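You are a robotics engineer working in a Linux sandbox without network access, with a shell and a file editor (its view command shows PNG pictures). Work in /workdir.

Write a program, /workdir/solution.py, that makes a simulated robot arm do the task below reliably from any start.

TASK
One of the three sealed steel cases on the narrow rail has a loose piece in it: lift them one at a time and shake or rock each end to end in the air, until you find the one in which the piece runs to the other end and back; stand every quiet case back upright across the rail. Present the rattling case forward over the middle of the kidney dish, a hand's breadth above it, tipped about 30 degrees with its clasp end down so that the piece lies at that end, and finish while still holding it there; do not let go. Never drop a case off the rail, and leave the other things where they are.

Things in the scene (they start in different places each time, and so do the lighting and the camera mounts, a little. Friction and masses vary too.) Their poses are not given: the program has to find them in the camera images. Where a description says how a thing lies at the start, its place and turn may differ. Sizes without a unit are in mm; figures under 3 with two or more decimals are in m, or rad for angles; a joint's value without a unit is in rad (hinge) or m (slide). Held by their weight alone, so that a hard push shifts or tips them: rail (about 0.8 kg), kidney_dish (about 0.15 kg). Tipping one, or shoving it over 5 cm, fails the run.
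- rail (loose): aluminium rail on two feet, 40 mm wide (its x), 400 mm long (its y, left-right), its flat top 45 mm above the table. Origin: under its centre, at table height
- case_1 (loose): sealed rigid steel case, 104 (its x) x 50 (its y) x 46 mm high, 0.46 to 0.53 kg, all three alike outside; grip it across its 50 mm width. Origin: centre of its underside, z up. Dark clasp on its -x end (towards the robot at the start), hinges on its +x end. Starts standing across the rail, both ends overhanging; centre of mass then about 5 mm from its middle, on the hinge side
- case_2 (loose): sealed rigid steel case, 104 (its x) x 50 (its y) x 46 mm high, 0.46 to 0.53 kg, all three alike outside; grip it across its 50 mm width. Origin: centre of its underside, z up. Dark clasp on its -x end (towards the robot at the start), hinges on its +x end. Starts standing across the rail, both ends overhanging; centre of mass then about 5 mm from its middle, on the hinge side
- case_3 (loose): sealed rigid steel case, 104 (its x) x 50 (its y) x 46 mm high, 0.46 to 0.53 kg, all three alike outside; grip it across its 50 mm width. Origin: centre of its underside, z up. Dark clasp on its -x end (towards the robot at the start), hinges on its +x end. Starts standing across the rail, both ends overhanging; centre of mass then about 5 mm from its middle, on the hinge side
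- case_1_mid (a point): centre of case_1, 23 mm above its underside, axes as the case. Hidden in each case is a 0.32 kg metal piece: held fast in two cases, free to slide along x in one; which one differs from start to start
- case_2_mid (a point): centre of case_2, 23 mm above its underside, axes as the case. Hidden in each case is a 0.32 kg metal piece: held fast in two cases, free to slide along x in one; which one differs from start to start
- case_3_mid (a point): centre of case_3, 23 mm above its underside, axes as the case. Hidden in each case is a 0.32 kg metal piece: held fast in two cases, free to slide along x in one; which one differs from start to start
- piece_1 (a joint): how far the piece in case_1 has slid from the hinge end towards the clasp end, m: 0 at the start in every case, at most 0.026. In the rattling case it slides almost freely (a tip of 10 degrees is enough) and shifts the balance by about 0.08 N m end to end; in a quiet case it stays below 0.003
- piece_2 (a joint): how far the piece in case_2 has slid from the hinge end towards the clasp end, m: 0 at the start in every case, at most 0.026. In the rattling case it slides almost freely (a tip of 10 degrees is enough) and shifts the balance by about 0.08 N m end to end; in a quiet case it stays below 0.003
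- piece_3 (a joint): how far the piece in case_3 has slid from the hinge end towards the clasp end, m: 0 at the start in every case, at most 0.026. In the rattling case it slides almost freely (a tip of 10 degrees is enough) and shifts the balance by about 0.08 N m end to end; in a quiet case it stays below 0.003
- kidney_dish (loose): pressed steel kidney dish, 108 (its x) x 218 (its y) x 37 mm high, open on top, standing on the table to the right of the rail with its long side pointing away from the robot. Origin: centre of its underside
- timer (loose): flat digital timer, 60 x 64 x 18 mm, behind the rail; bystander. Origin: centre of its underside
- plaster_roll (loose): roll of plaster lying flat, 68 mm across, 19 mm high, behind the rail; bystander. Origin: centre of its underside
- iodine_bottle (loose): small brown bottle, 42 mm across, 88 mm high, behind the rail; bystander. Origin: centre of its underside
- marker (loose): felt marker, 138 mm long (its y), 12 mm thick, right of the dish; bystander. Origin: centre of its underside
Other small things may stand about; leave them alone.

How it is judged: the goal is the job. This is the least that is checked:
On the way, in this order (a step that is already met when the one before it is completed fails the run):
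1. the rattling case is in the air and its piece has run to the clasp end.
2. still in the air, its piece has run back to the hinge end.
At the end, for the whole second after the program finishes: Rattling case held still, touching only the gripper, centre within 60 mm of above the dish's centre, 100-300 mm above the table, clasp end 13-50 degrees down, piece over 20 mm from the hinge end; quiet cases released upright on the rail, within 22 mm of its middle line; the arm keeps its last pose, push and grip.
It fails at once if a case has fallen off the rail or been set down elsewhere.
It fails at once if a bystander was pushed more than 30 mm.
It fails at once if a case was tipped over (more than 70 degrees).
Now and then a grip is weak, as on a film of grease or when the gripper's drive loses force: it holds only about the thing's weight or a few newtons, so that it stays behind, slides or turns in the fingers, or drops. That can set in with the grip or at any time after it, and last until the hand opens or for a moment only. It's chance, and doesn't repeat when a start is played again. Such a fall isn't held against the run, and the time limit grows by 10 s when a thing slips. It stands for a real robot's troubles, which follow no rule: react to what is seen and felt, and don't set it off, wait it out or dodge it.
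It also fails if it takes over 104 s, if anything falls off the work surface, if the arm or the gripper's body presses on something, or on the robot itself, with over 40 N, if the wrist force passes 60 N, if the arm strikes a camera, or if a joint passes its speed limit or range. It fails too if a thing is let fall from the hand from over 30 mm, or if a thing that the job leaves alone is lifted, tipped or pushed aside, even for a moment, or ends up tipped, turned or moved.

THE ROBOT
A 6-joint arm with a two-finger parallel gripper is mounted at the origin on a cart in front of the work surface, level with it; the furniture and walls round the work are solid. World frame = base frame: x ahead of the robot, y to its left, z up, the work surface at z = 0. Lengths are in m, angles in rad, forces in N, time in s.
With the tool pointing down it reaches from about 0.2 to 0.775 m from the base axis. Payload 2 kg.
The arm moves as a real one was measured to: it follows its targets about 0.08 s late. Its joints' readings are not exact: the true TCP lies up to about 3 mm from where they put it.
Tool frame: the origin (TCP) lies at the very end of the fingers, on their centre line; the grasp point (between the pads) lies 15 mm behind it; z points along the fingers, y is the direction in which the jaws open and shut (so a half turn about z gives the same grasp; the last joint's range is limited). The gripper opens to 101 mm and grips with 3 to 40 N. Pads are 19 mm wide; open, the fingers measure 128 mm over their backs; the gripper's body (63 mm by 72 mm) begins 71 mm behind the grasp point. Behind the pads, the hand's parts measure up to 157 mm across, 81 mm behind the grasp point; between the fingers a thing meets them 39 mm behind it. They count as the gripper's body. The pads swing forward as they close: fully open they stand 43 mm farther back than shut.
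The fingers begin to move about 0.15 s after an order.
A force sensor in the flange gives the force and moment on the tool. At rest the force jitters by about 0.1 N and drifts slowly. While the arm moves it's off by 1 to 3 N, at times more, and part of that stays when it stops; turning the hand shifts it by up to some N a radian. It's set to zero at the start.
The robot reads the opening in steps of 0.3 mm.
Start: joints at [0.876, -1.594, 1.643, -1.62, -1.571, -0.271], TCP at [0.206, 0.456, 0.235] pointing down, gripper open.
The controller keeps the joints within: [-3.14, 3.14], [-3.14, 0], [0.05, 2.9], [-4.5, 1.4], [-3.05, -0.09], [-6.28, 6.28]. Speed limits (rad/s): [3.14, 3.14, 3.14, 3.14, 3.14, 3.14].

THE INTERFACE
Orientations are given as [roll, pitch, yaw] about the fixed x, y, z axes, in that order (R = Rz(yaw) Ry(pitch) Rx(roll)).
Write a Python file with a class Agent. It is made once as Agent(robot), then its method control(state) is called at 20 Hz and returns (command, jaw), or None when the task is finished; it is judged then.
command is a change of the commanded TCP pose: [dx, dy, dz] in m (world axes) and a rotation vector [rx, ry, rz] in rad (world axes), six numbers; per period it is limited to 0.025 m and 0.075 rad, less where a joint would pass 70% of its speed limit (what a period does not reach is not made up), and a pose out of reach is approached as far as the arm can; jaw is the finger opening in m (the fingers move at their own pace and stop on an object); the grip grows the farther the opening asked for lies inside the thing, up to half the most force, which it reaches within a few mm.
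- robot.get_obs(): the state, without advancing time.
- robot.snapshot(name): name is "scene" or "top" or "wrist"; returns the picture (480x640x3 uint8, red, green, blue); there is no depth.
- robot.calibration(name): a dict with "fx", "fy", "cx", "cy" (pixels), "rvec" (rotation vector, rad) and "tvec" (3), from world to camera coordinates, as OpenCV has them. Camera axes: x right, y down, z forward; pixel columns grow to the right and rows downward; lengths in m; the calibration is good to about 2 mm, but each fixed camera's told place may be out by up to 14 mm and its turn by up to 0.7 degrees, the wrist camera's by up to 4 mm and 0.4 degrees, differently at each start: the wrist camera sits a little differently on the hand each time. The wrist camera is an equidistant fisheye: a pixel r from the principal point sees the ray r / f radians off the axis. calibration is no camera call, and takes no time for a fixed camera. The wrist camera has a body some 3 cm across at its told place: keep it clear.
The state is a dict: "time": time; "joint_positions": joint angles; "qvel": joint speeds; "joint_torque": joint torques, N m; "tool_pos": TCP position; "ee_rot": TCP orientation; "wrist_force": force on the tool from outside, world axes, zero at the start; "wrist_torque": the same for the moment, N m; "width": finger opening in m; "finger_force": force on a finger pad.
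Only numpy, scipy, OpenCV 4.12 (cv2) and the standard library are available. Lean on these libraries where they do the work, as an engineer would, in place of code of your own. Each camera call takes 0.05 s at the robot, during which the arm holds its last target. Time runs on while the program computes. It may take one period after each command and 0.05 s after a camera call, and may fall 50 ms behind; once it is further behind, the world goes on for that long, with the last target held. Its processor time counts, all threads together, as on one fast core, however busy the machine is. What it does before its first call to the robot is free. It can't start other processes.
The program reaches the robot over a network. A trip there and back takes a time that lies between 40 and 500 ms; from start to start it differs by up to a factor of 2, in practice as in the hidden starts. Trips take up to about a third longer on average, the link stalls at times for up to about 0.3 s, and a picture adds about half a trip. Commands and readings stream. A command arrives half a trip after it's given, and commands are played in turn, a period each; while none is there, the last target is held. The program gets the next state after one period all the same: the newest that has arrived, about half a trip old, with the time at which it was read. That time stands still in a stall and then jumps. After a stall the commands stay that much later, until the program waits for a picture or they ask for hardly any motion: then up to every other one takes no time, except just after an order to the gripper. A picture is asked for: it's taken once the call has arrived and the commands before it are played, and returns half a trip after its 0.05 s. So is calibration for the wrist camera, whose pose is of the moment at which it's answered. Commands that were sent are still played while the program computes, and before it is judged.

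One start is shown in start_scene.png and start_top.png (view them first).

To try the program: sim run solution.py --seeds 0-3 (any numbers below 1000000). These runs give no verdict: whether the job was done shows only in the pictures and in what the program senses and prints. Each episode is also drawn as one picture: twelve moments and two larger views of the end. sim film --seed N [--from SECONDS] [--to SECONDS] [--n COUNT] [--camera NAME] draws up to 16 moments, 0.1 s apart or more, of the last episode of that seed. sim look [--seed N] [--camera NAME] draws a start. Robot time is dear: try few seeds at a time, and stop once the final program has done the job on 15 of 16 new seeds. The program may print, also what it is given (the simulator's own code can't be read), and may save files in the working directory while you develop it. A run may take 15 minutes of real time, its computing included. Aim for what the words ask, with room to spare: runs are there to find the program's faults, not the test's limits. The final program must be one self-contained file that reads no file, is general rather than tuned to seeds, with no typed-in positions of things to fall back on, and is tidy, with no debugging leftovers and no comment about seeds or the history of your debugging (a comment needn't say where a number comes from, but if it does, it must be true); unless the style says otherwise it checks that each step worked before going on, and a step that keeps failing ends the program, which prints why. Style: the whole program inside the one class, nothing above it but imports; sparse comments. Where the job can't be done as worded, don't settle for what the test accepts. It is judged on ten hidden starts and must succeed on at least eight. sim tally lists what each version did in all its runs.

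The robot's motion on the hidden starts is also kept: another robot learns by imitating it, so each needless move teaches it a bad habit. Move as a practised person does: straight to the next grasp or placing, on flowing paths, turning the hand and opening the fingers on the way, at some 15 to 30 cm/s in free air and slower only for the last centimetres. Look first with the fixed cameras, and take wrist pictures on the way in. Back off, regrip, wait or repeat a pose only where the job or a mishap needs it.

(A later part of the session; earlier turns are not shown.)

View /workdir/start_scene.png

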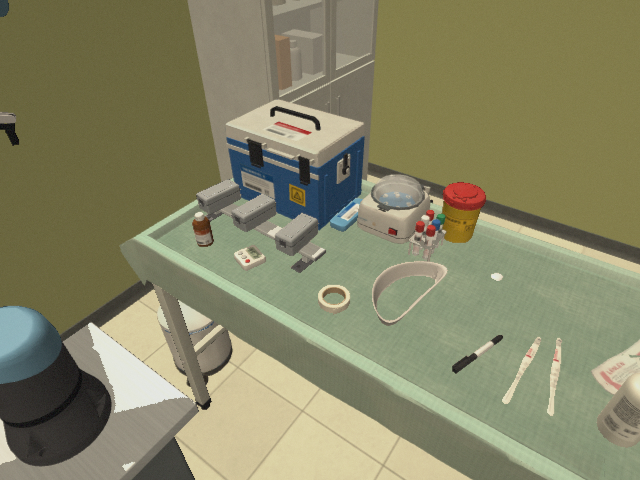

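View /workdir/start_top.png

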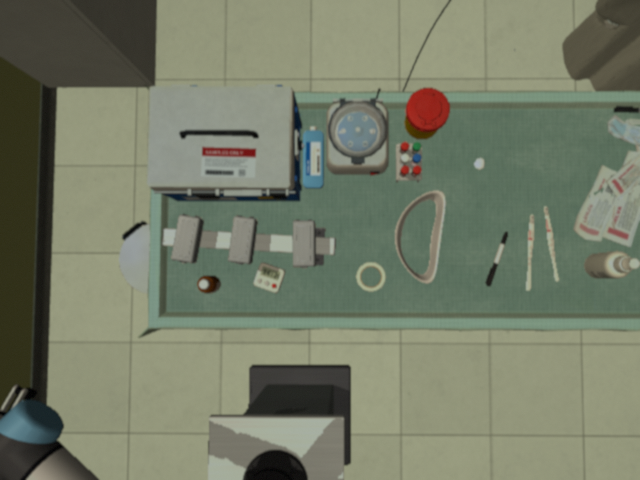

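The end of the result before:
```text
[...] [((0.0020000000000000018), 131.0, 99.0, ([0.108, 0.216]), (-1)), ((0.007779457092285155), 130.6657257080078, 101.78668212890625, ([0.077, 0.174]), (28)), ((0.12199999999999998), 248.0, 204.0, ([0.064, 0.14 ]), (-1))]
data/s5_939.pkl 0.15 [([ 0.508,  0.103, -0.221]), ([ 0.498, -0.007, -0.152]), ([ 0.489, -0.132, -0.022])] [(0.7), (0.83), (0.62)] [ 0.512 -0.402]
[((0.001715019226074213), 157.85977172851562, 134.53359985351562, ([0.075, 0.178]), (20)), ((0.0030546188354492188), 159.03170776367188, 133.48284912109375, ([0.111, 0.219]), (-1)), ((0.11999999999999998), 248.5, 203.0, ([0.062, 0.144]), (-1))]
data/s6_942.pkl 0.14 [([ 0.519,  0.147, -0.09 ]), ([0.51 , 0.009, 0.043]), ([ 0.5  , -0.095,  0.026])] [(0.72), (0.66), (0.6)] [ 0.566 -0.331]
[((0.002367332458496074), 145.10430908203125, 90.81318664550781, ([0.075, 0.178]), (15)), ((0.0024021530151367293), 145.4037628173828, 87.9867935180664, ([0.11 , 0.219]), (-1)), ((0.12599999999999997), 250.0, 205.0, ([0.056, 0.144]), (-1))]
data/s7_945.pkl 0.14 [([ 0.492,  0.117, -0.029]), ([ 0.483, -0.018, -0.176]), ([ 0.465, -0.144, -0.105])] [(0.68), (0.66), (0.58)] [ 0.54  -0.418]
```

```bash
cd /workdir; cat solution.py devtail.py > dev.py; sim run dev.py --seeds 0-2 | cut -c1-220
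cat > plot.py <<'E'
import pickle,sys,cv2,numpy as np
from scipy.spatial.transform import Rotation as Rot
def load(f):
    log,pics,cal=pickle.load(open(f,'rb'))
    t=np.array([l['time'] for l in log]);R=Rot.from_euler('xyz',[l['ee_rot'] for l in log])*Rot.from_euler('y',np.pi)
    g=lambda k:np.array([l[k] for l in log])
    return dict(log=log,pics=pics,cal=cal,t=t,R=R,e=R.as_euler('ZYX'),F=g('wrist_force'),T=R.inv().apply(g('wrist_torque')),Fl=R.inv().apply(g('wrist_force')),w=g('width'),ff=g('finger_force'),p=g('tool_pos')+R.apply([0,0,.018]),cmd=g('cmd'),jaw=g('jaw'))
def panel(t,ys,name,W=1800,H=170):
    im=np.full((H,W,3),255,'u1');lo=min(y.min() for y in ys);hi=max(y.max() for y in ys)+1e-9
    X=lambda t_:(t_-t[0])/(t[-1]-t[0])*(W-1)
    for s in range(int(t[0])+1,int(t[-1])+1): cv2.line(im,(int(X(s)),0),(int(X(s)),H),(225,)*3);cv2.putText(im,str(s),(int(X(s)),H-3),0,.35,(0,0,0))
    for y,c in zip(ys,[(0,0,220),(0,150,0),(220,0,0)]): cv2.polylines(im,[np.c_[X(t),(hi-y)/(hi-lo)*(H-10)+5].astype('i4')],False,c,1,cv2.LINE_AA)
    cv2.putText(im,'%s %.3f..%.3f'%(name,lo,hi),(5,14),0,.5,(0,0,0));im[-1]=0;return im
if __name__=='__main__':
    L=[]
    for f in sys.argv[1:]:
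        d=load(f);t=d['t']
        L+=[panel(t,[d['p'][:,2],d['e'][:,1]*.3+.1],f+' z,pitch',H=100),panel(t,list(d['F'].T),'F'),panel(t,[d['T'][:,1],d['T'][:,0]],'Ty,Tx',H=230),panel(t,[d['w']*1000,d['ff']],'w,ff',H=110)]
    cv2.imwrite('a.png',np.vstack(L))
E
python3 plot.py data/r_*.pkl
```

View /workdir/a.png

```text
seed 0: stopped at 9.78 s: the force at the wrist passed 60 N (9.78 s, 0.27 s of it while the program computed)
  peaks (forces smoothed over 0.04 s; joint_speed as a share of its limit): {'wrist_N': 64.73, 'joint_speed': 0.48}
  printed:
    [(np.float64(0.0018921966552734176), 153.39041137695312, 164.5410919189453, array([0.07574707, 0.17885487]), np.int32(17)), (np.float64(0.005484687805175789), 153.9971160888672, 163.731201171875, array([0.11084969, 0
    shift [-0.00898598 -0.0040382   0.          0.          0.         -0.        ] 0.8362068965517241
    in hand [-9.   5.5  1.   0.3  3.8 -0.2] 0.3706896551724138
    next [ 0.2  0.1  0.  -0.  -0.  -0. ] 0.9310344827586207
seed 1: ran (27.71 s, 0.23 s of it while the program computed)
  peaks (forces smoothed over 0.04 s; joint_speed as a share of its limit): {'wrist_N': 7.21, 'joint_speed': 0.54}
  printed:
    [(np.float64(0.0010774536132812512), 153.70599365234375, 132.0567169189453, array([0.10863852, 0.21843893]), np.int32(-1)), (np.float64(0.005371116638183571), 153.16943359375, 133.5987548828125, array([0.07487643, 0.
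    shift [ 0.01137415 -0.02216577 -0.          0.         -0.         -0.        ] 0.9137931034482759
    in hand [-0.6 -1.7  0.5  0.5 -0.4  0. ] 0.6120689655172413
    next [-0.2  0.4 -0.  -0.   0.  -0. ] 0.9655172413793104
    in hand [-0.7 -1.7  0.2  0.3 -0.7 -0. ] 0.6896551724137931
    next [-0.9  3.3 -0.   0.1  0.  -0. ] 0.9741379310344828
    in hand [-0.4 -1.6 -0.2  0.3 -0.5 -0. ] 0.6896551724137931
    data/r_1236.pkl
seed 2: stopped at 9.71 s: the force at the wrist passed 60 N (9.71 s, 0.18 s of it while the program computed)
  peaks (forces smoothed over 0.04 s; joint_speed as a share of its limit): {'wrist_N': 67.2, 'joint_speed': 0.49}
  printed:
    [(np.float64(0.0022346343994140566), 137.1485595703125, 139.0392303466797, array([0.07684532, 0.17961069]), np.int32(15)), (np.float64(0.004937278747558602), 137.3762664794922, 137.07403564453125, array([0.11034246, 
    shift [-0.00975023 -0.00818409 -0.         -0.          0.         -0.        ] 0.8620689655172413
    in hand [-7.6  6.5 -2.9  0.1  1.8 -0.1] 0.25
    next [ 0.3 -0.1 -0.   0.   0.  -0. ] 0.9482758620689655
seed 0 drawn, picture: /workdir/pics/film_14_0.png
seed 1 drawn, picture: /workdir/pics/film_14_1.png
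seed 2 drawn, picture: /workdir/pics/film_14_2.png
3 run
```

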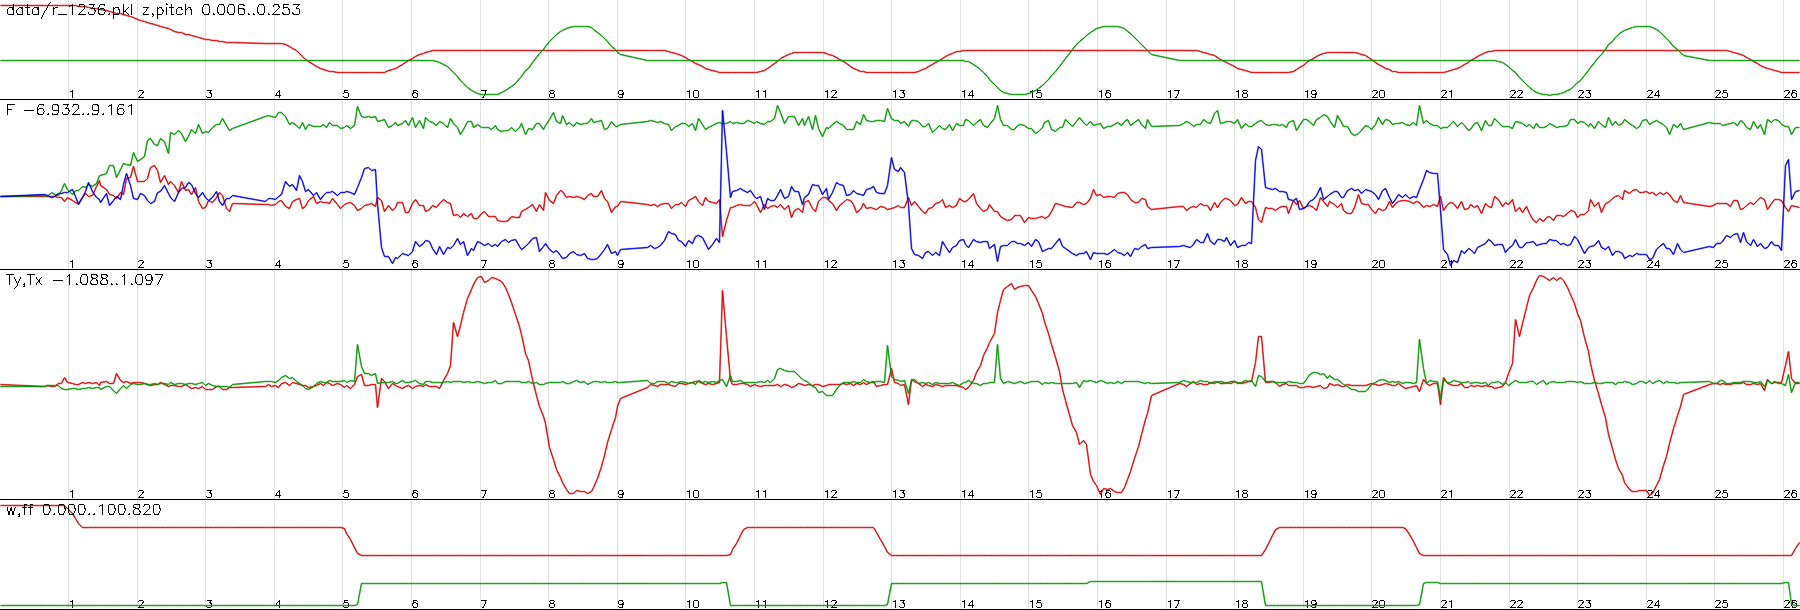

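```bash
cd /workdir; sim film --seed 0 --from 4.5 --to 9.8 --n 16 --camera wrist; sim film --seed 2 --from 4.5 --to 9.7 --n 16 --camera scene; python3 - <<'E'
from plot import *
np.set_printoptions(suppress=True,precision=3,linewidth=200)
d=load('data/r_1236.pkl')
for i,t in enumerate(d['t']):
    if 4.6<t<7 or 10<t<11 or 14<t<16.3: print(round(t,2),d['cmd'][i,[2,4]],d['jaw'][i],(d['p'][i]*1000).round(1),d['e'][i,1].round(3),d['F'][i].round(1),d['T'][i],round(d['w'][i],4),round(d['ff'][i],1))
cv2.imwrite('b.png',np.hstack([p[1][...,::-1] for p in d['pics'][2:]]))
E
```

```text
picture: /workdir/pics/part_0_0.png
picture: /workdir/pics/part_1_2.png
4.62 [0.068 0.   ] 0.078 [451.1 173.3  84.3] 0.001 [-0.7  7.   0.4] [ 0.015 -0.004 -0.111] 0.0781 0.0
4.67 [0.068 0.   ] 0.035 [451.2 173.3  79.9] 0.0 [-0.5  7.  -0.3] [ 0.035  0.018 -0.124] 0.0781 0.0
4.72 [0.068 0.   ] 0.035 [451.2 173.3  76.1] 0.0 [-0.7  7.2  0.1] [ 0.027  0.001 -0.14 ] 0.0781 0.0
4.76 [0.068 0.   ] 0.035 [451.2 173.3  73.4] 0.0 [-0.6  6.9  0.4] [ 0.034  0.025 -0.102] 0.0781 0.0
4.81 [0.068 0.   ] 0.035 [451.2 173.3  70.9] 0.0 [-0.7  7.4  0.4] [ 0.047  0.019 -0.129] 0.0781 0.0
4.85 [0.068 0.   ] 0.035 [451.2 173.3  69.4] 0.0 [-0.3  7.1  0.4] [ 0.041  0.004 -0.101] 0.0781 0.0
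4.92 [0.068 0.   ] 0.035 [451.1 173.3  68.2] 0.0 [-0.9  7.1  0. ] [ 0.043  0.015 -0.105] 0.0781 0.0
4.96 [0.068 0.   ] 0.035 [451.2 173.3  68. ] 0.0 [-1.2  6.8  0.4] [ 0.042  0.013 -0.124] 0.0781 0.0
5.02 [0.068 0.   ] 0.035 [451.2 173.3  68. ] 0.0 [-0.8  6.9  0.3] [ 0.045 -0.019 -0.126] 0.077 0.0
5.06 [0.068 0.   ] 0.035 [451.2 173.3  68. ] 0.0 [-0.7  7.1  0.5] [ 0.031 -0.002 -0.127] 0.0719 0.0
5.11 [0.068 0.   ] 0.035 [451.3 173.3  68. ] 0.0 [-0.7  6.8  0.3] [ 0.045 -0.026 -0.12 ] 0.0656 0.0
5.17 [0.068 0.   ] 0.035 [451.3 173.3  68. ] 0.0 [-0.9  7.1  0.1] [ 0.04   0.005 -0.111] 0.0582 0.0
5.22 [0.068 0.   ] 0.035 [451.3 173.5  68. ] -0.0 [-1.4  9.   0.8] [ 0.408  0.086 -0.103] 0.052 0.1
5.27 [0.069 0.   ] 0.035 [451.4 173.4  68.2] -0.001 [-1.2  8.   1.9] [ 0.185  0.111 -0.131] 0.0497 22.0
5.31 [0.07 0.  ] 0.035 [451.4 173.4  68.2] -0.001 [-1.   7.9  2.7] [ 0.115  0.002 -0.123] 0.0497 22.0
5.37 [0.073 0.   ] 0.035 [451.4 173.4  68.2] -0.001 [-0.8  8.   2.9] [ 0.122 -0.004 -0.121] 0.0497 22.0
5.42 [0.077 0.   ] 0.035 [451.4 173.4  68.2] -0.001 [-0.8  7.9  2.6] [ 0.094  0.013 -0.125] 0.0497 22.0
5.47 [0.081 0.   ] 0.035 [451.4 173.4  68.2] -0.001 [-1.1  8.   2.7] [ 0.121  0.005 -0.107] 0.0497 22.0
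5.51 [0.087 0.   ] 0.035 [451.4 173.4  68.2] -0.0 [-0.1  7.5 -0.8] [ 0.021 -0.215 -0.108] 0.0497 21.7
5.57 [0.092 0.   ] 0.035 [450.9 173.3  68.5] 0.001 [-0.5  7.6 -5.2] [ 0.03   0.067 -0.118] 0.0497 21.4
5.6 [0.098 0.   ] 0.035 [450.8 173.3  69.3] 0.002 [-1.6  7.7 -6.1] [ 0.03   0.034 -0.134] 0.0497 21.4
5.67 [0.104 0.   ] 0.035 [450.8 173.3  72.1] 0.002 [-1.   6.9 -6.1] [ 0.034 -0.028 -0.099] 0.0497 21.4
5.72 [0.109 0.   ] 0.035 [450.7 173.3  75.3] 0.002 [-1.5  7.1 -6.8] [ 0.035  0.017 -0.116] 0.0497 21.4
5.77 [0.115 0.   ] 0.035 [450.8 173.3  79.5] 0.002 [-1.1  7.4 -6.2] [ 0.022 -0.003 -0.114] 0.0497 21.4
5.8 [0.119 0.   ] 0.035 [450.8 173.3  82.7] 0.002 [-0.7  7.1 -6.3] [ 0.023 -0.009 -0.11 ] 0.0497 21.4
5.87 [0.123 0.   ] 0.035 [450.8 173.3  89.8] 0.002 [-0.7  7.3 -5.8] [ 0.052 -0.029 -0.111] 0.0497 21.4
5.92 [0.126 0.   ] 0.035 [450.9 173.3  95.6] 0.001 [-1.6  7.6 -5.9] [ 0.032 -0.015 -0.125] 0.0497 21.4
5.96 [0.127 0.   ] 0.035 [450.9 173.3 100.5] 0.001 [-1.7  7.1 -6. ] [ 0.031 -0.004 -0.121] 0.0497 21.4
6.02 [0.128 0.   ] 0.035 [451.  173.3 107.1] 0.001 [-0.7  7.9 -5.6] [ 0.039 -0.03  -0.124] 0.0497 21.4
6.06 [ 0.128 -0.004] 0.035 [451.  173.3 111.6] 0.001 [-0.4  6.9 -4.6] [ 0.045 -0.014 -0.119] 0.0497 21.4
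6.12 [ 0.128 -0.016] 0.035 [451.  173.3 117.2] 0.001 [-1.   7.6 -5.1] [ 0.015 -0.004 -0.107] 0.0497 21.4
6.17 [ 0.128 -0.034] 0.035 [451.1 173.3 121.2] 0.001 [-1.   6.8 -4.8] [ 0.007 -0.006 -0.099] 0.0497 21.4
6.2 [ 0.128 -0.059] 0.035 [451.1 173.3 123.3] 0.001 [-1.6  7.9 -4.5] [ 0.035  0.01  -0.124] 0.0497 21.4
6.27 [ 0.128 -0.089] 0.035 [451.1 173.3 126.3] 0.001 [-1.4  7.5 -4.5] [ 0.043 -0.011 -0.117] 0.0497 21.4
6.3 [ 0.128 -0.122] 0.035 [451.1 173.3 127.1] 0.0 [-1.   7.4 -5.3] [ 0.025 -0.014 -0.139] 0.0497 21.4
6.37 [ 0.128 -0.157] 0.035 [451.1 173.3 127.6] -0.004 [-1.1  7.1 -5.9] [ 0.032 -0.009 -0.13 ] 0.0497 21.5
6.41 [ 0.128 -0.192] 0.035 [451.2 173.3 127.6] -0.011 [-0.7  7.5 -5. ] [ 0.029 -0.029 -0.116] 0.0497 21.5
6.47 [ 0.128 -0.225] 0.035 [451.2 173.3 127.6] -0.029 [-0.4  7.3 -5.8] [ 0.026  0.045 -0.11 ] 0.0497 21.4
6.52 [ 0.128 -0.255] 0.035 [451.2 173.3 127.5] -0.052 [-0.7  6.9 -5.2] [ 0.037  0.118 -0.122] 0.0497 21.4
6.57 [ 0.128 -0.28 ] 0.035 [451.2 173.3 127.5] -0.079 [-0.8  7.8 -5.3] [ 0.031  0.201 -0.117] 0.0497 21.4
6.62 [ 0.128 -0.299] 0.035 [451.1 173.3 127.5] -0.111 [-2.   7.3 -5. ] [ 0.041  0.624 -0.127] 0.0497 21.4
6.67 [ 0.128 -0.31 ] 0.035 [451.1 173.3 127.5] -0.144 [-1.8  6.9 -4.3] [ 0.044  0.486 -0.119] 0.0497 21.4
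6.72 [ 0.128 -0.314] 0.035 [451.  173.3 127.4] -0.179 [-2.2  6.2 -4.9] [ 0.035  0.6   -0.107] 0.0497 21.4
6.76 [ 0.128 -0.314] 0.035 [450.9 173.3 127.4] -0.207 [-1.8  6.7 -4.6] [ 0.034  0.725 -0.111] 0.0497 21.4
6.82 [ 0.128 -0.314] 0.035 [450.8 173.3 127.4] -0.242 [-2.   7.5 -6. ] [ 0.04   0.86  -0.129] 0.0497 21.4
6.87 [ 0.128 -0.314] 0.035 [450.7 173.3 127.4] -0.268 [-1.7  7.5 -5.3] [ 0.029  0.951 -0.111] 0.0497 21.4
6.9 [ 0.128 -0.311] 0.035 [450.7 173.3 127.3] -0.282 [-2.3  6.9 -5.5] [ 0.034  0.999 -0.104] 0.0497 21.4
6.97 [ 0.128 -0.303] 0.035 [450.6 173.3 127.3] -0.302 [-2.3  7.2 -4.5] [ 0.038  1.075 -0.108] 0.0497 21.4
10.03 [0.075 0.   ] 0.035 [451.  173.3 104.5] 0.001 [-0.5  7.  -4.4] [ 0.021  0.02  -0.115] 0.0497 21.5
10.09 [0.072 0.   ] 0.035 [451.  173.3  98.5] 0.001 [-0.3  7.3 -4.8] [ 0.032  0.029 -0.112] 0.0497 21.5
10.14 [0.07 0.  ] 0.035 [450.9 173.3  93.3] 0.001 [-0.1  6.6 -4.1] [ 0.014  0.036 -0.111] 0.0497 21.5
10.18 [0.068 0.   ] 0.035 [450.9 173.3  89.1] 0.001 [-0.6  7.8 -4. ] [ 0.045  0.039 -0.125] 0.0497 21.5
10.24 [0.068 0.   ] 0.035 [450.9 173.3  83.5] 0.001 [-0.9  7.2 -4.2] [ 0.03   0.021 -0.106] 0.0497 21.5
10.28 [0.068 0.   ] 0.078 [450.9 173.3  79.9] 0.001 [-0.2  6.7 -4.7] [ 0.043  0.014 -0.116] 0.0497 21.5
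10.33 [0.068 0.   ] 0.078 [450.8 173.3  76. ] 0.002 [-0.5  6.9 -5.3] [ 0.027  0.019 -0.12 ] 0.0497 21.5
10.38 [0.068 0.   ] 0.078 [450.8 173.3  72.7] 0.002 [-0.7  7.1 -4.9] [ 0.035  0.012 -0.127] 0.0497 21.5
10.44 [0.068 0.   ] 0.078 [450.8 173.3  70. ] 0.002 [-0.7  7.3 -4.3] [ 0.031  0.021 -0.134] 0.0497 21.5
10.48 [0.068 0.   ] 0.078 [450.8 173.3  68.7] 0.002 [-0.4  7.4 -4.7] [ 0.045  0.027 -0.126] 0.0497 21.5
10.53 [0.068 0.   ] 0.078 [451.  173.3  68.1] 0.001 [-4.   7.3  8.6] [ 0.06   0.945 -0.131] 0.0497 23.0
10.59 [0.068 0.   ] 0.078 [451.3 173.3  68.2] -0.0 [-2.4  7.3  4.5] [-0.009  0.484 -0.127] 0.0497 22.5
10.64 [0.068 0.   ] 0.078 [451.3 173.3  68.1] -0.0 [-1.2  7.5 -0.2] [ 0.099  0.05  -0.129] 0.0508 0.0
10.68 [0.068 0.   ] 0.078 [451.2 173.3  68. ] 0.0 [-1.1  7.3  0.5] [ 0.034  0.012 -0.12 ] 0.0557 0.0
10.73 [0.069 0.   ] 0.078 [451.2 173.3  68. ] 0.0 [-1.   7.4  0.6] [ 0.039  0.012 -0.124] 0.0622 0.0
10.79 [0.072 0.   ] 0.078 [451.3 173.3  68. ] 0.0 [-0.9  7.3  0.7] [ 0.047  0.022 -0.113] 0.0696 0.0
10.84 [0.076 0.   ] 0.078 [451.3 173.3  68. ] 0.0 [-1.   7.3  0.6] [ 0.034  0.016 -0.109] 0.0758 0.0
10.89 [0.082 0.   ] 0.078 [451.3 173.3  68. ] -0.0 [-0.9  7.6  0.3] [ 0.031  0.005 -0.123] 0.0778 0.0
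10.94 [0.088 0.   ] 0.078 [451.3 173.3  68. ] -0.0 [-0.9  7.5  0.5] [ 0.028 -0.008 -0.118] 0.0781 0.0
10.99 [0.095 0.   ] 0.078 [451.2 173.3  68.1] 0.0 [-0.5  7.3 -0.1] [ 0.025  0.013 -0.134] 0.0781 0.0
14.04 [ 0.128 -0.122] 0.035 [477.2  39.4 127.3] -0.0 [-0.6  7.1 -4.4] [ 0.025 -0.02  -0.119] 0.0497 21.4
14.08 [ 0.128 -0.157] 0.035 [477.2  39.4 127.6] -0.002 [-0.5  7.7 -4.9] [ 0.033 -0.04  -0.115] 0.0497 21.4
14.12 [ 0.128 -0.192] 0.035 [477.2  39.5 127.6] -0.009 [-0.3  7.6 -5.2] [ 0.046 -0.02  -0.121] 0.0497 21.4
14.19 [ 0.128 -0.225] 0.035 [477.3  39.5 127.6] -0.029 [ 0.2  7.1 -4.4] [ 0.024  0.047 -0.122] 0.0497 21.4
14.24 [ 0.128 -0.255] 0.035 [477.2  39.5 127.5] -0.052 [-0.7  7.4 -4.5] [ 0.016  0.131 -0.128] 0.0497 21.4
14.29 [ 0.128 -0.28 ] 0.035 [477.2  39.5 127.5] -0.079 [-1.2  7.7 -4.6] [ 0.004  0.195 -0.13 ] 0.0497 21.4
14.34 [ 0.128 -0.299] 0.035 [477.2  39.5 127.5] -0.111 [-1.5  7.1 -4.5] [ 0.021  0.293 -0.116] 0.0497 21.4
14.39 [ 0.128 -0.31 ] 0.035 [477.2  39.5 127.5] -0.145 [-1.4  6.9 -4.6] [ 0.024  0.38  -0.107] 0.0497 21.4
14.42 [ 0.128 -0.314] 0.035 [477.1  39.5 127.5] -0.168 [-0.9  7.2 -5.3] [ 0.031  0.423 -0.108] 0.0497 21.4
14.49 [ 0.128 -0.314] 0.035 [477.   39.5 127.5] -0.212 [-1.5  7.8 -4.8] [ 0.034  0.518 -0.098] 0.0497 21.4
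14.54 [ 0.128 -0.314] 0.035 [476.7  39.5 127.3] -0.242 [-1.5  9.2 -6.6] [ 0.403  0.729 -0.15 ] 0.0497 21.8
14.59 [ 0.128 -0.314] 0.035 [476.8  39.5 127.4] -0.268 [-2.1  7.7 -5.1] [ 0.064  0.84  -0.123] 0.0497 21.9
14.63 [ 0.128 -0.311] 0.035 [476.8  39.5 127.4] -0.286 [-2.2  7.1 -5. ] [ 0.018  0.949 -0.122] 0.0497 21.9
14.68 [ 0.128 -0.303] 0.035 [476.7  39.5 127.4] -0.3 [-2.4  7.1 -4.9] [ 0.035  0.988 -0.094] 0.0497 21.9
14.74 [ 0.128 -0.29 ] 0.035 [476.7  39.5 127.4] -0.309 [-2.4  6.7 -4.5] [ 0.026  1.015 -0.119] 0.0497 21.9
14.78 [ 0.128 -0.272] 0.035 [476.8  39.4 127.5] -0.311 [-2.   6.7 -4.5] [ 0.023  0.957 -0.11 ] 0.0497 21.9
14.83 [ 0.128 -0.249] 0.035 [476.9  39.4 127.5] -0.312 [-1.9  7.1 -4.7] [ 0.029  0.968 -0.101] 0.0497 21.9
14.88 [ 0.128 -0.222] 0.035 [476.9  39.5 127.5] -0.312 [-2.   7.2 -4.8] [ 0.039  0.983 -0.118] 0.0497 21.9
14.94 [ 0.128 -0.191] 0.035 [476.8  39.5 127.4] -0.31 [-2.6  7.1 -5. ] [ 0.021  0.995 -0.112] 0.0497 21.9
14.99 [ 0.128 -0.157] 0.035 [476.8  39.5 127.4] -0.303 [-2.2  6.8 -4.7] [ 0.032  0.991 -0.095] 0.0497 21.9
15.04 [ 0.128 -0.12 ] 0.035 [476.8  39.5 127.4] -0.291 [-2.3  6.8 -5. ] [ 0.039  0.948 -0.103] 0.0497 21.9
15.09 [ 0.128 -0.081] 0.035 [476.8  39.5 127.4] -0.275 [-2.2  6.3 -4.3] [ 0.037  0.884 -0.088] 0.0497 21.9
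15.14 [ 0.128 -0.041] 0.035 [476.8  39.4 127.4] -0.254 [-2.1  6.5 -4.6] [ 0.036  0.816 -0.103] 0.0497 21.9
15.19 [0.128 0.   ] 0.035 [476.8  39.4 127.4] -0.228 [-2.1  6.9 -5.6] [ 0.009  0.717 -0.107] 0.0497 21.9
15.23 [0.128 0.041] 0.035 [476.9  39.4 127.5] -0.204 [-2.3  7.4 -5.4] [ 0.026  0.635 -0.125] 0.0497 21.9
15.28 [0.128 0.081] 0.035 [476.9  39.4 127.5] -0.172 [-2.   7.6 -5.3] [ 0.016  0.516 -0.128] 0.0497 21.9
15.33 [0.128 0.12 ] 0.035 [476.9  39.4 127.5] -0.137 [-1.5  6.6 -5.3] [ 0.03   0.403 -0.118] 0.0497 21.9
15.38 [0.128 0.157] 0.035 [477.   39.5 127.6] -0.099 [-0.7  6.5 -4.7] [ 0.024  0.278 -0.108] 0.0497 21.9
15.44 [0.128 0.191] 0.035 [477.   39.5 127.6] -0.053 [-0.8  6.9 -4.3] [ 0.018  0.138 -0.129] 0.0497 21.9
15.49 [0.128 0.222] 0.035 [477.1  39.5 127.6] -0.013 [-1.   6.9 -5. ] [ 0.017 -0.039 -0.114] 0.0497 21.9
15.53 [0.128 0.249] 0.035 [477.1  39.5 127.6] 0.021 [-1.1  7.7 -5.3] [ 0.022 -0.151 -0.119] 0.0497 21.9
15.53 [0.128 0.272] 0.035 [477.1  39.5 127.6] 0.021 [-1.1  7.7 -5.3] [ 0.022 -0.151 -0.119] 0.0497 21.9
15.64 [0.128 0.29 ] 0.035 [477.2  39.5 127.7] 0.107 [-1.2  7.  -5.7] [ 0.019 -0.399 -0.106] 0.0497 21.9
15.69 [0.128 0.303] 0.035 [477.2  39.5 127.6] 0.145 [-0.6  7.5 -5.9] [ 0.025 -0.468 -0.11 ] 0.0497 21.9
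15.74 [0.128 0.311] 0.035 [477.3  39.4 127.6] 0.176 [-0.6  7.9 -5.8] [-0.02  -0.589 -0.136] 0.0497 21.9
15.79 [0.128 0.314] 0.035 [477.2  39.5 127.6] 0.204 [-0.8  7.4 -5.8] [ 0.05  -0.547 -0.119] 0.0497 21.9
15.83 [0.128 0.314] 0.035 [477.1  39.5 127.6] 0.227 [-0.7  7.1 -5.6] [ 0.036 -0.587 -0.12 ] 0.0497 21.9
15.89 [0.128 0.314] 0.035 [477.3  39.5 127.6] 0.256 [-0.3  7.5 -6.4] [ 0.049 -0.881 -0.127] 0.0497 23.3
15.94 [0.128 0.314] 0.035 [477.3  39.5 127.6] 0.277 [ 0.6  7.1 -5.7] [ 0.036 -0.953 -0.143] 0.0497 23.3
15.98 [0.128 0.31 ] 0.035 [477.3  39.5 127.6] 0.291 [ 0.   7.2 -5.8] [ 0.027 -0.99  -0.127] 0.0497 23.3
16.04 [0.128 0.299] 0.035 [477.3  39.5 127.5] 0.305 [ 0.1  7.3 -5.8] [ 0.046 -1.083 -0.112] 0.0497 23.3
16.09 [0.128 0.28 ] 0.035 [477.3  39.5 127.6] 0.311 [-0.2  6.8 -5.8] [ 0.041 -1.023 -0.107] 0.0497 23.3
16.14 [0.128 0.255] 0.035 [477.3  39.5 127.6] 0.314 [-0.1  7.  -5.9] [ 0.018 -1.03  -0.124] 0.0497 23.3
16.19 [0.128 0.225] 0.035 [477.2  39.5 127.6] 0.315 [-0.1  7.  -5.7] [ 0.031 -1.02  -0.121] 0.0497 23.3
16.24 [0.128 0.192] 0.035 [477.2  39.5 127.6] 0.315 [-0.1  7.2 -5.4] [ 0.02  -1.058 -0.118] 0.0497 23.3
16.29 [0.128 0.157] 0.035 [477.2  39.4 127.6] 0.312 [ 0.3  7.4 -5.7] [ 0.037 -1.064 -0.123] 0.0497 23.3
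```

View /workdir/pics/part_0_0.png

View /workdir/pics/part_1_2.png

View /workdir/b.png

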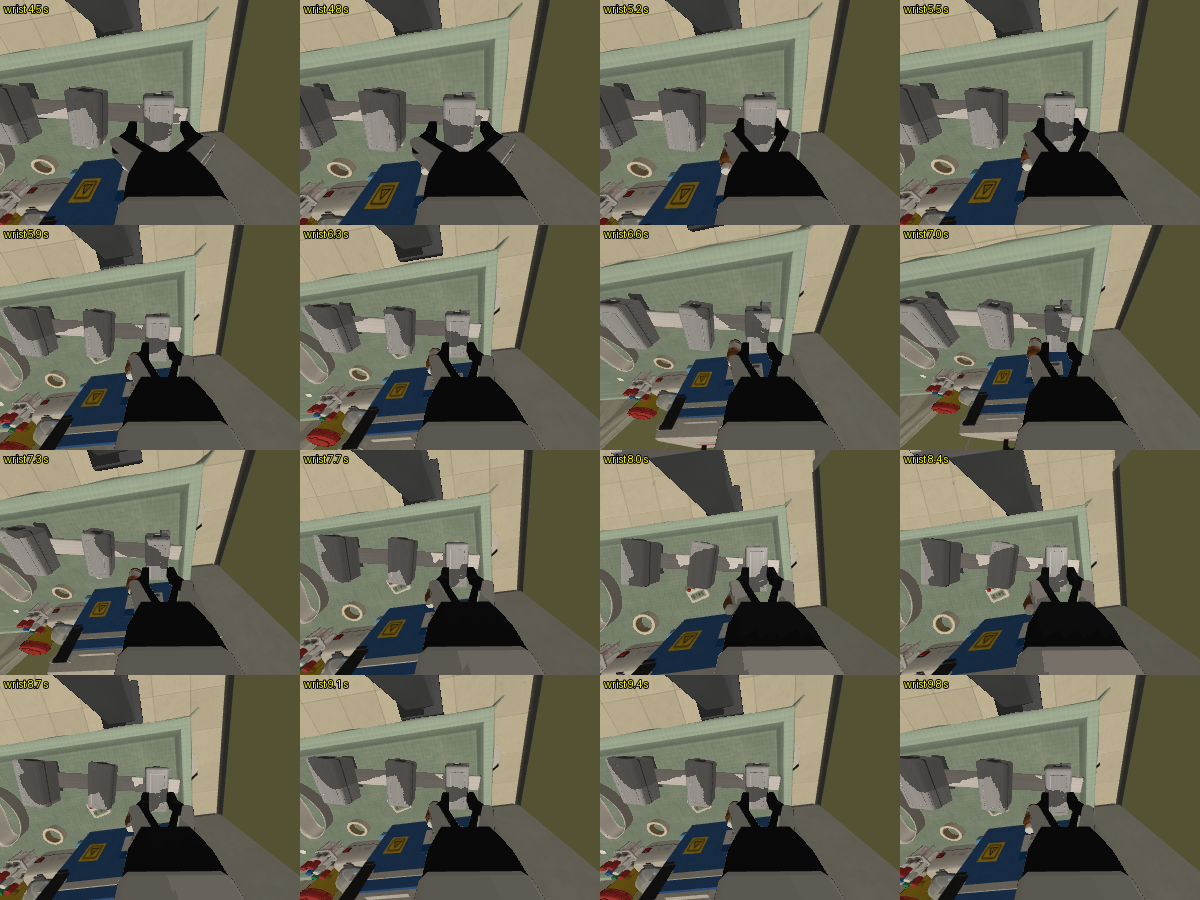

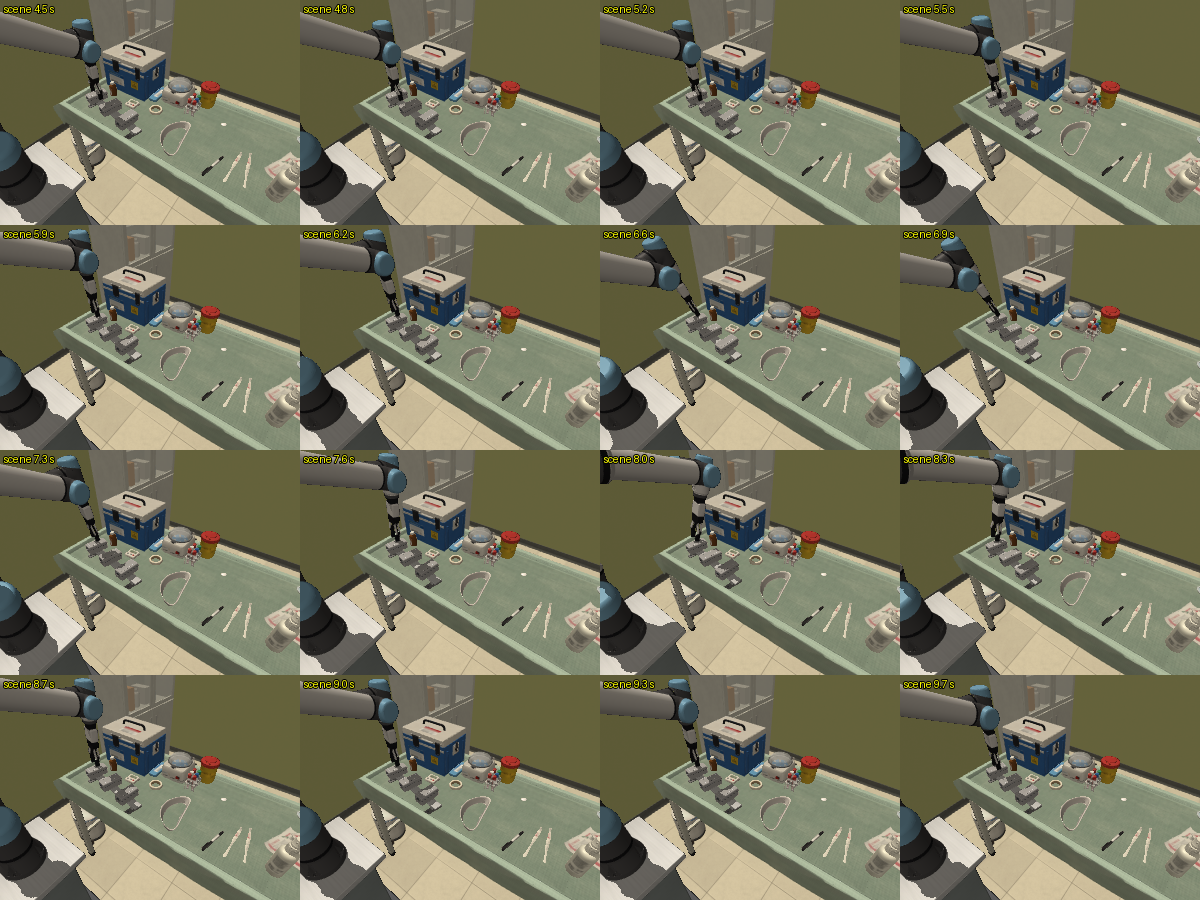

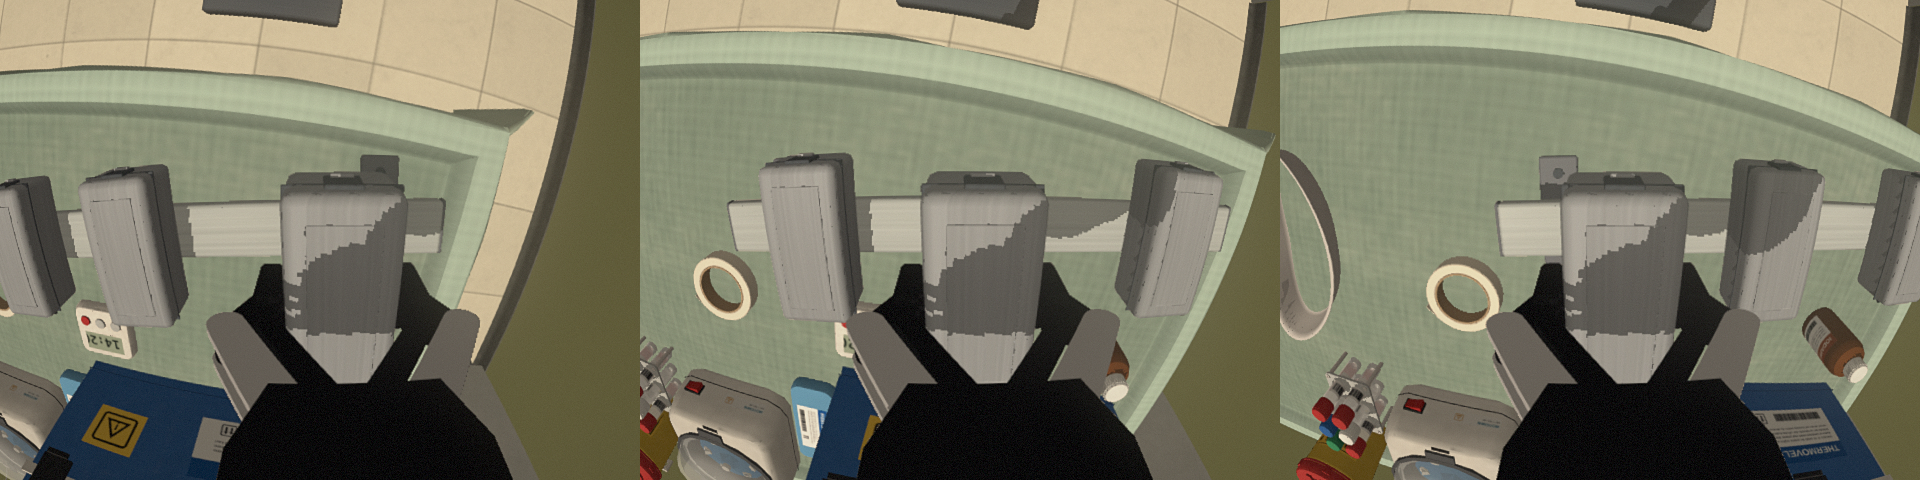

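```bash
cd /workdir; cat > t5.py <<'E'
from plot import *
from scipy.optimize import least_squares
from scipy.interpolate import make_smoothing_spline
np.set_printoptions(suppress=True,precision=3,linewidth=200)
d=load('data/r_1236.pkl');L=[]
for a,b in((5.7,9.5),(13.5,17.2),(21.2,25)):
    t,ix=np.unique(d['t'],return_index=True);m=(t>a)&(t<b);t=t[m];ix=ix[m]
    p=d['e'][ix,1];T=d['T'][ix,1]
    acc=make_smoothing_spline(t,p,lam=1e-4).derivative(2)(t)
    lo,hi=t[p.argmin()],t[p.argmax()]
    s0=(t<lo)&(p>-.08);s1=(t>=lo-.1)&(t<hi)&(p<.08);s2=t>=hi-.1
    A=np.c_[s0,s1,s2,np.sin(p),acc];u=s0|s1|s2
    r=least_squares(lambda x:A[u]@x-T[u],np.linalg.lstsq(A[u],T[u])[0],loss='soft_l1',f_scale=.02)
    x=r.x;print(x,x[0]-x[1],x[2]-x[1],r.fun.std(),np.sqrt(np.diag(np.linalg.inv(A[u].T@A[u])))*.013)
    L.append(panel(t,[np.clip(T-A[:,3:]@x[3:],-.15,.15),p*.4],'res',H=250))
cv2.imwrite('a.png',np.vstack(L))
E
python3 t5.py
```

View /workdir/a.png

```text
[-0.002  0.011 -0.    -3.344  0.023] -0.013280807673906861 -0.011658083457319847 0.013661810834357599 [0.003 0.005 0.005 0.022 0.002]
[ 0.002 -0.076  0.021 -3.373  0.024] 0.07820099568425477 0.09669705234842468 0.014449649622468459 [0.004 0.006 0.006 0.026 0.002]
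[-0.001  0.015  0.009 -3.357  0.024] -0.016234030849228354 -0.006194934190843458 0.01064115021408526 [0.004 0.005 0.005 0.023 0.002]
```

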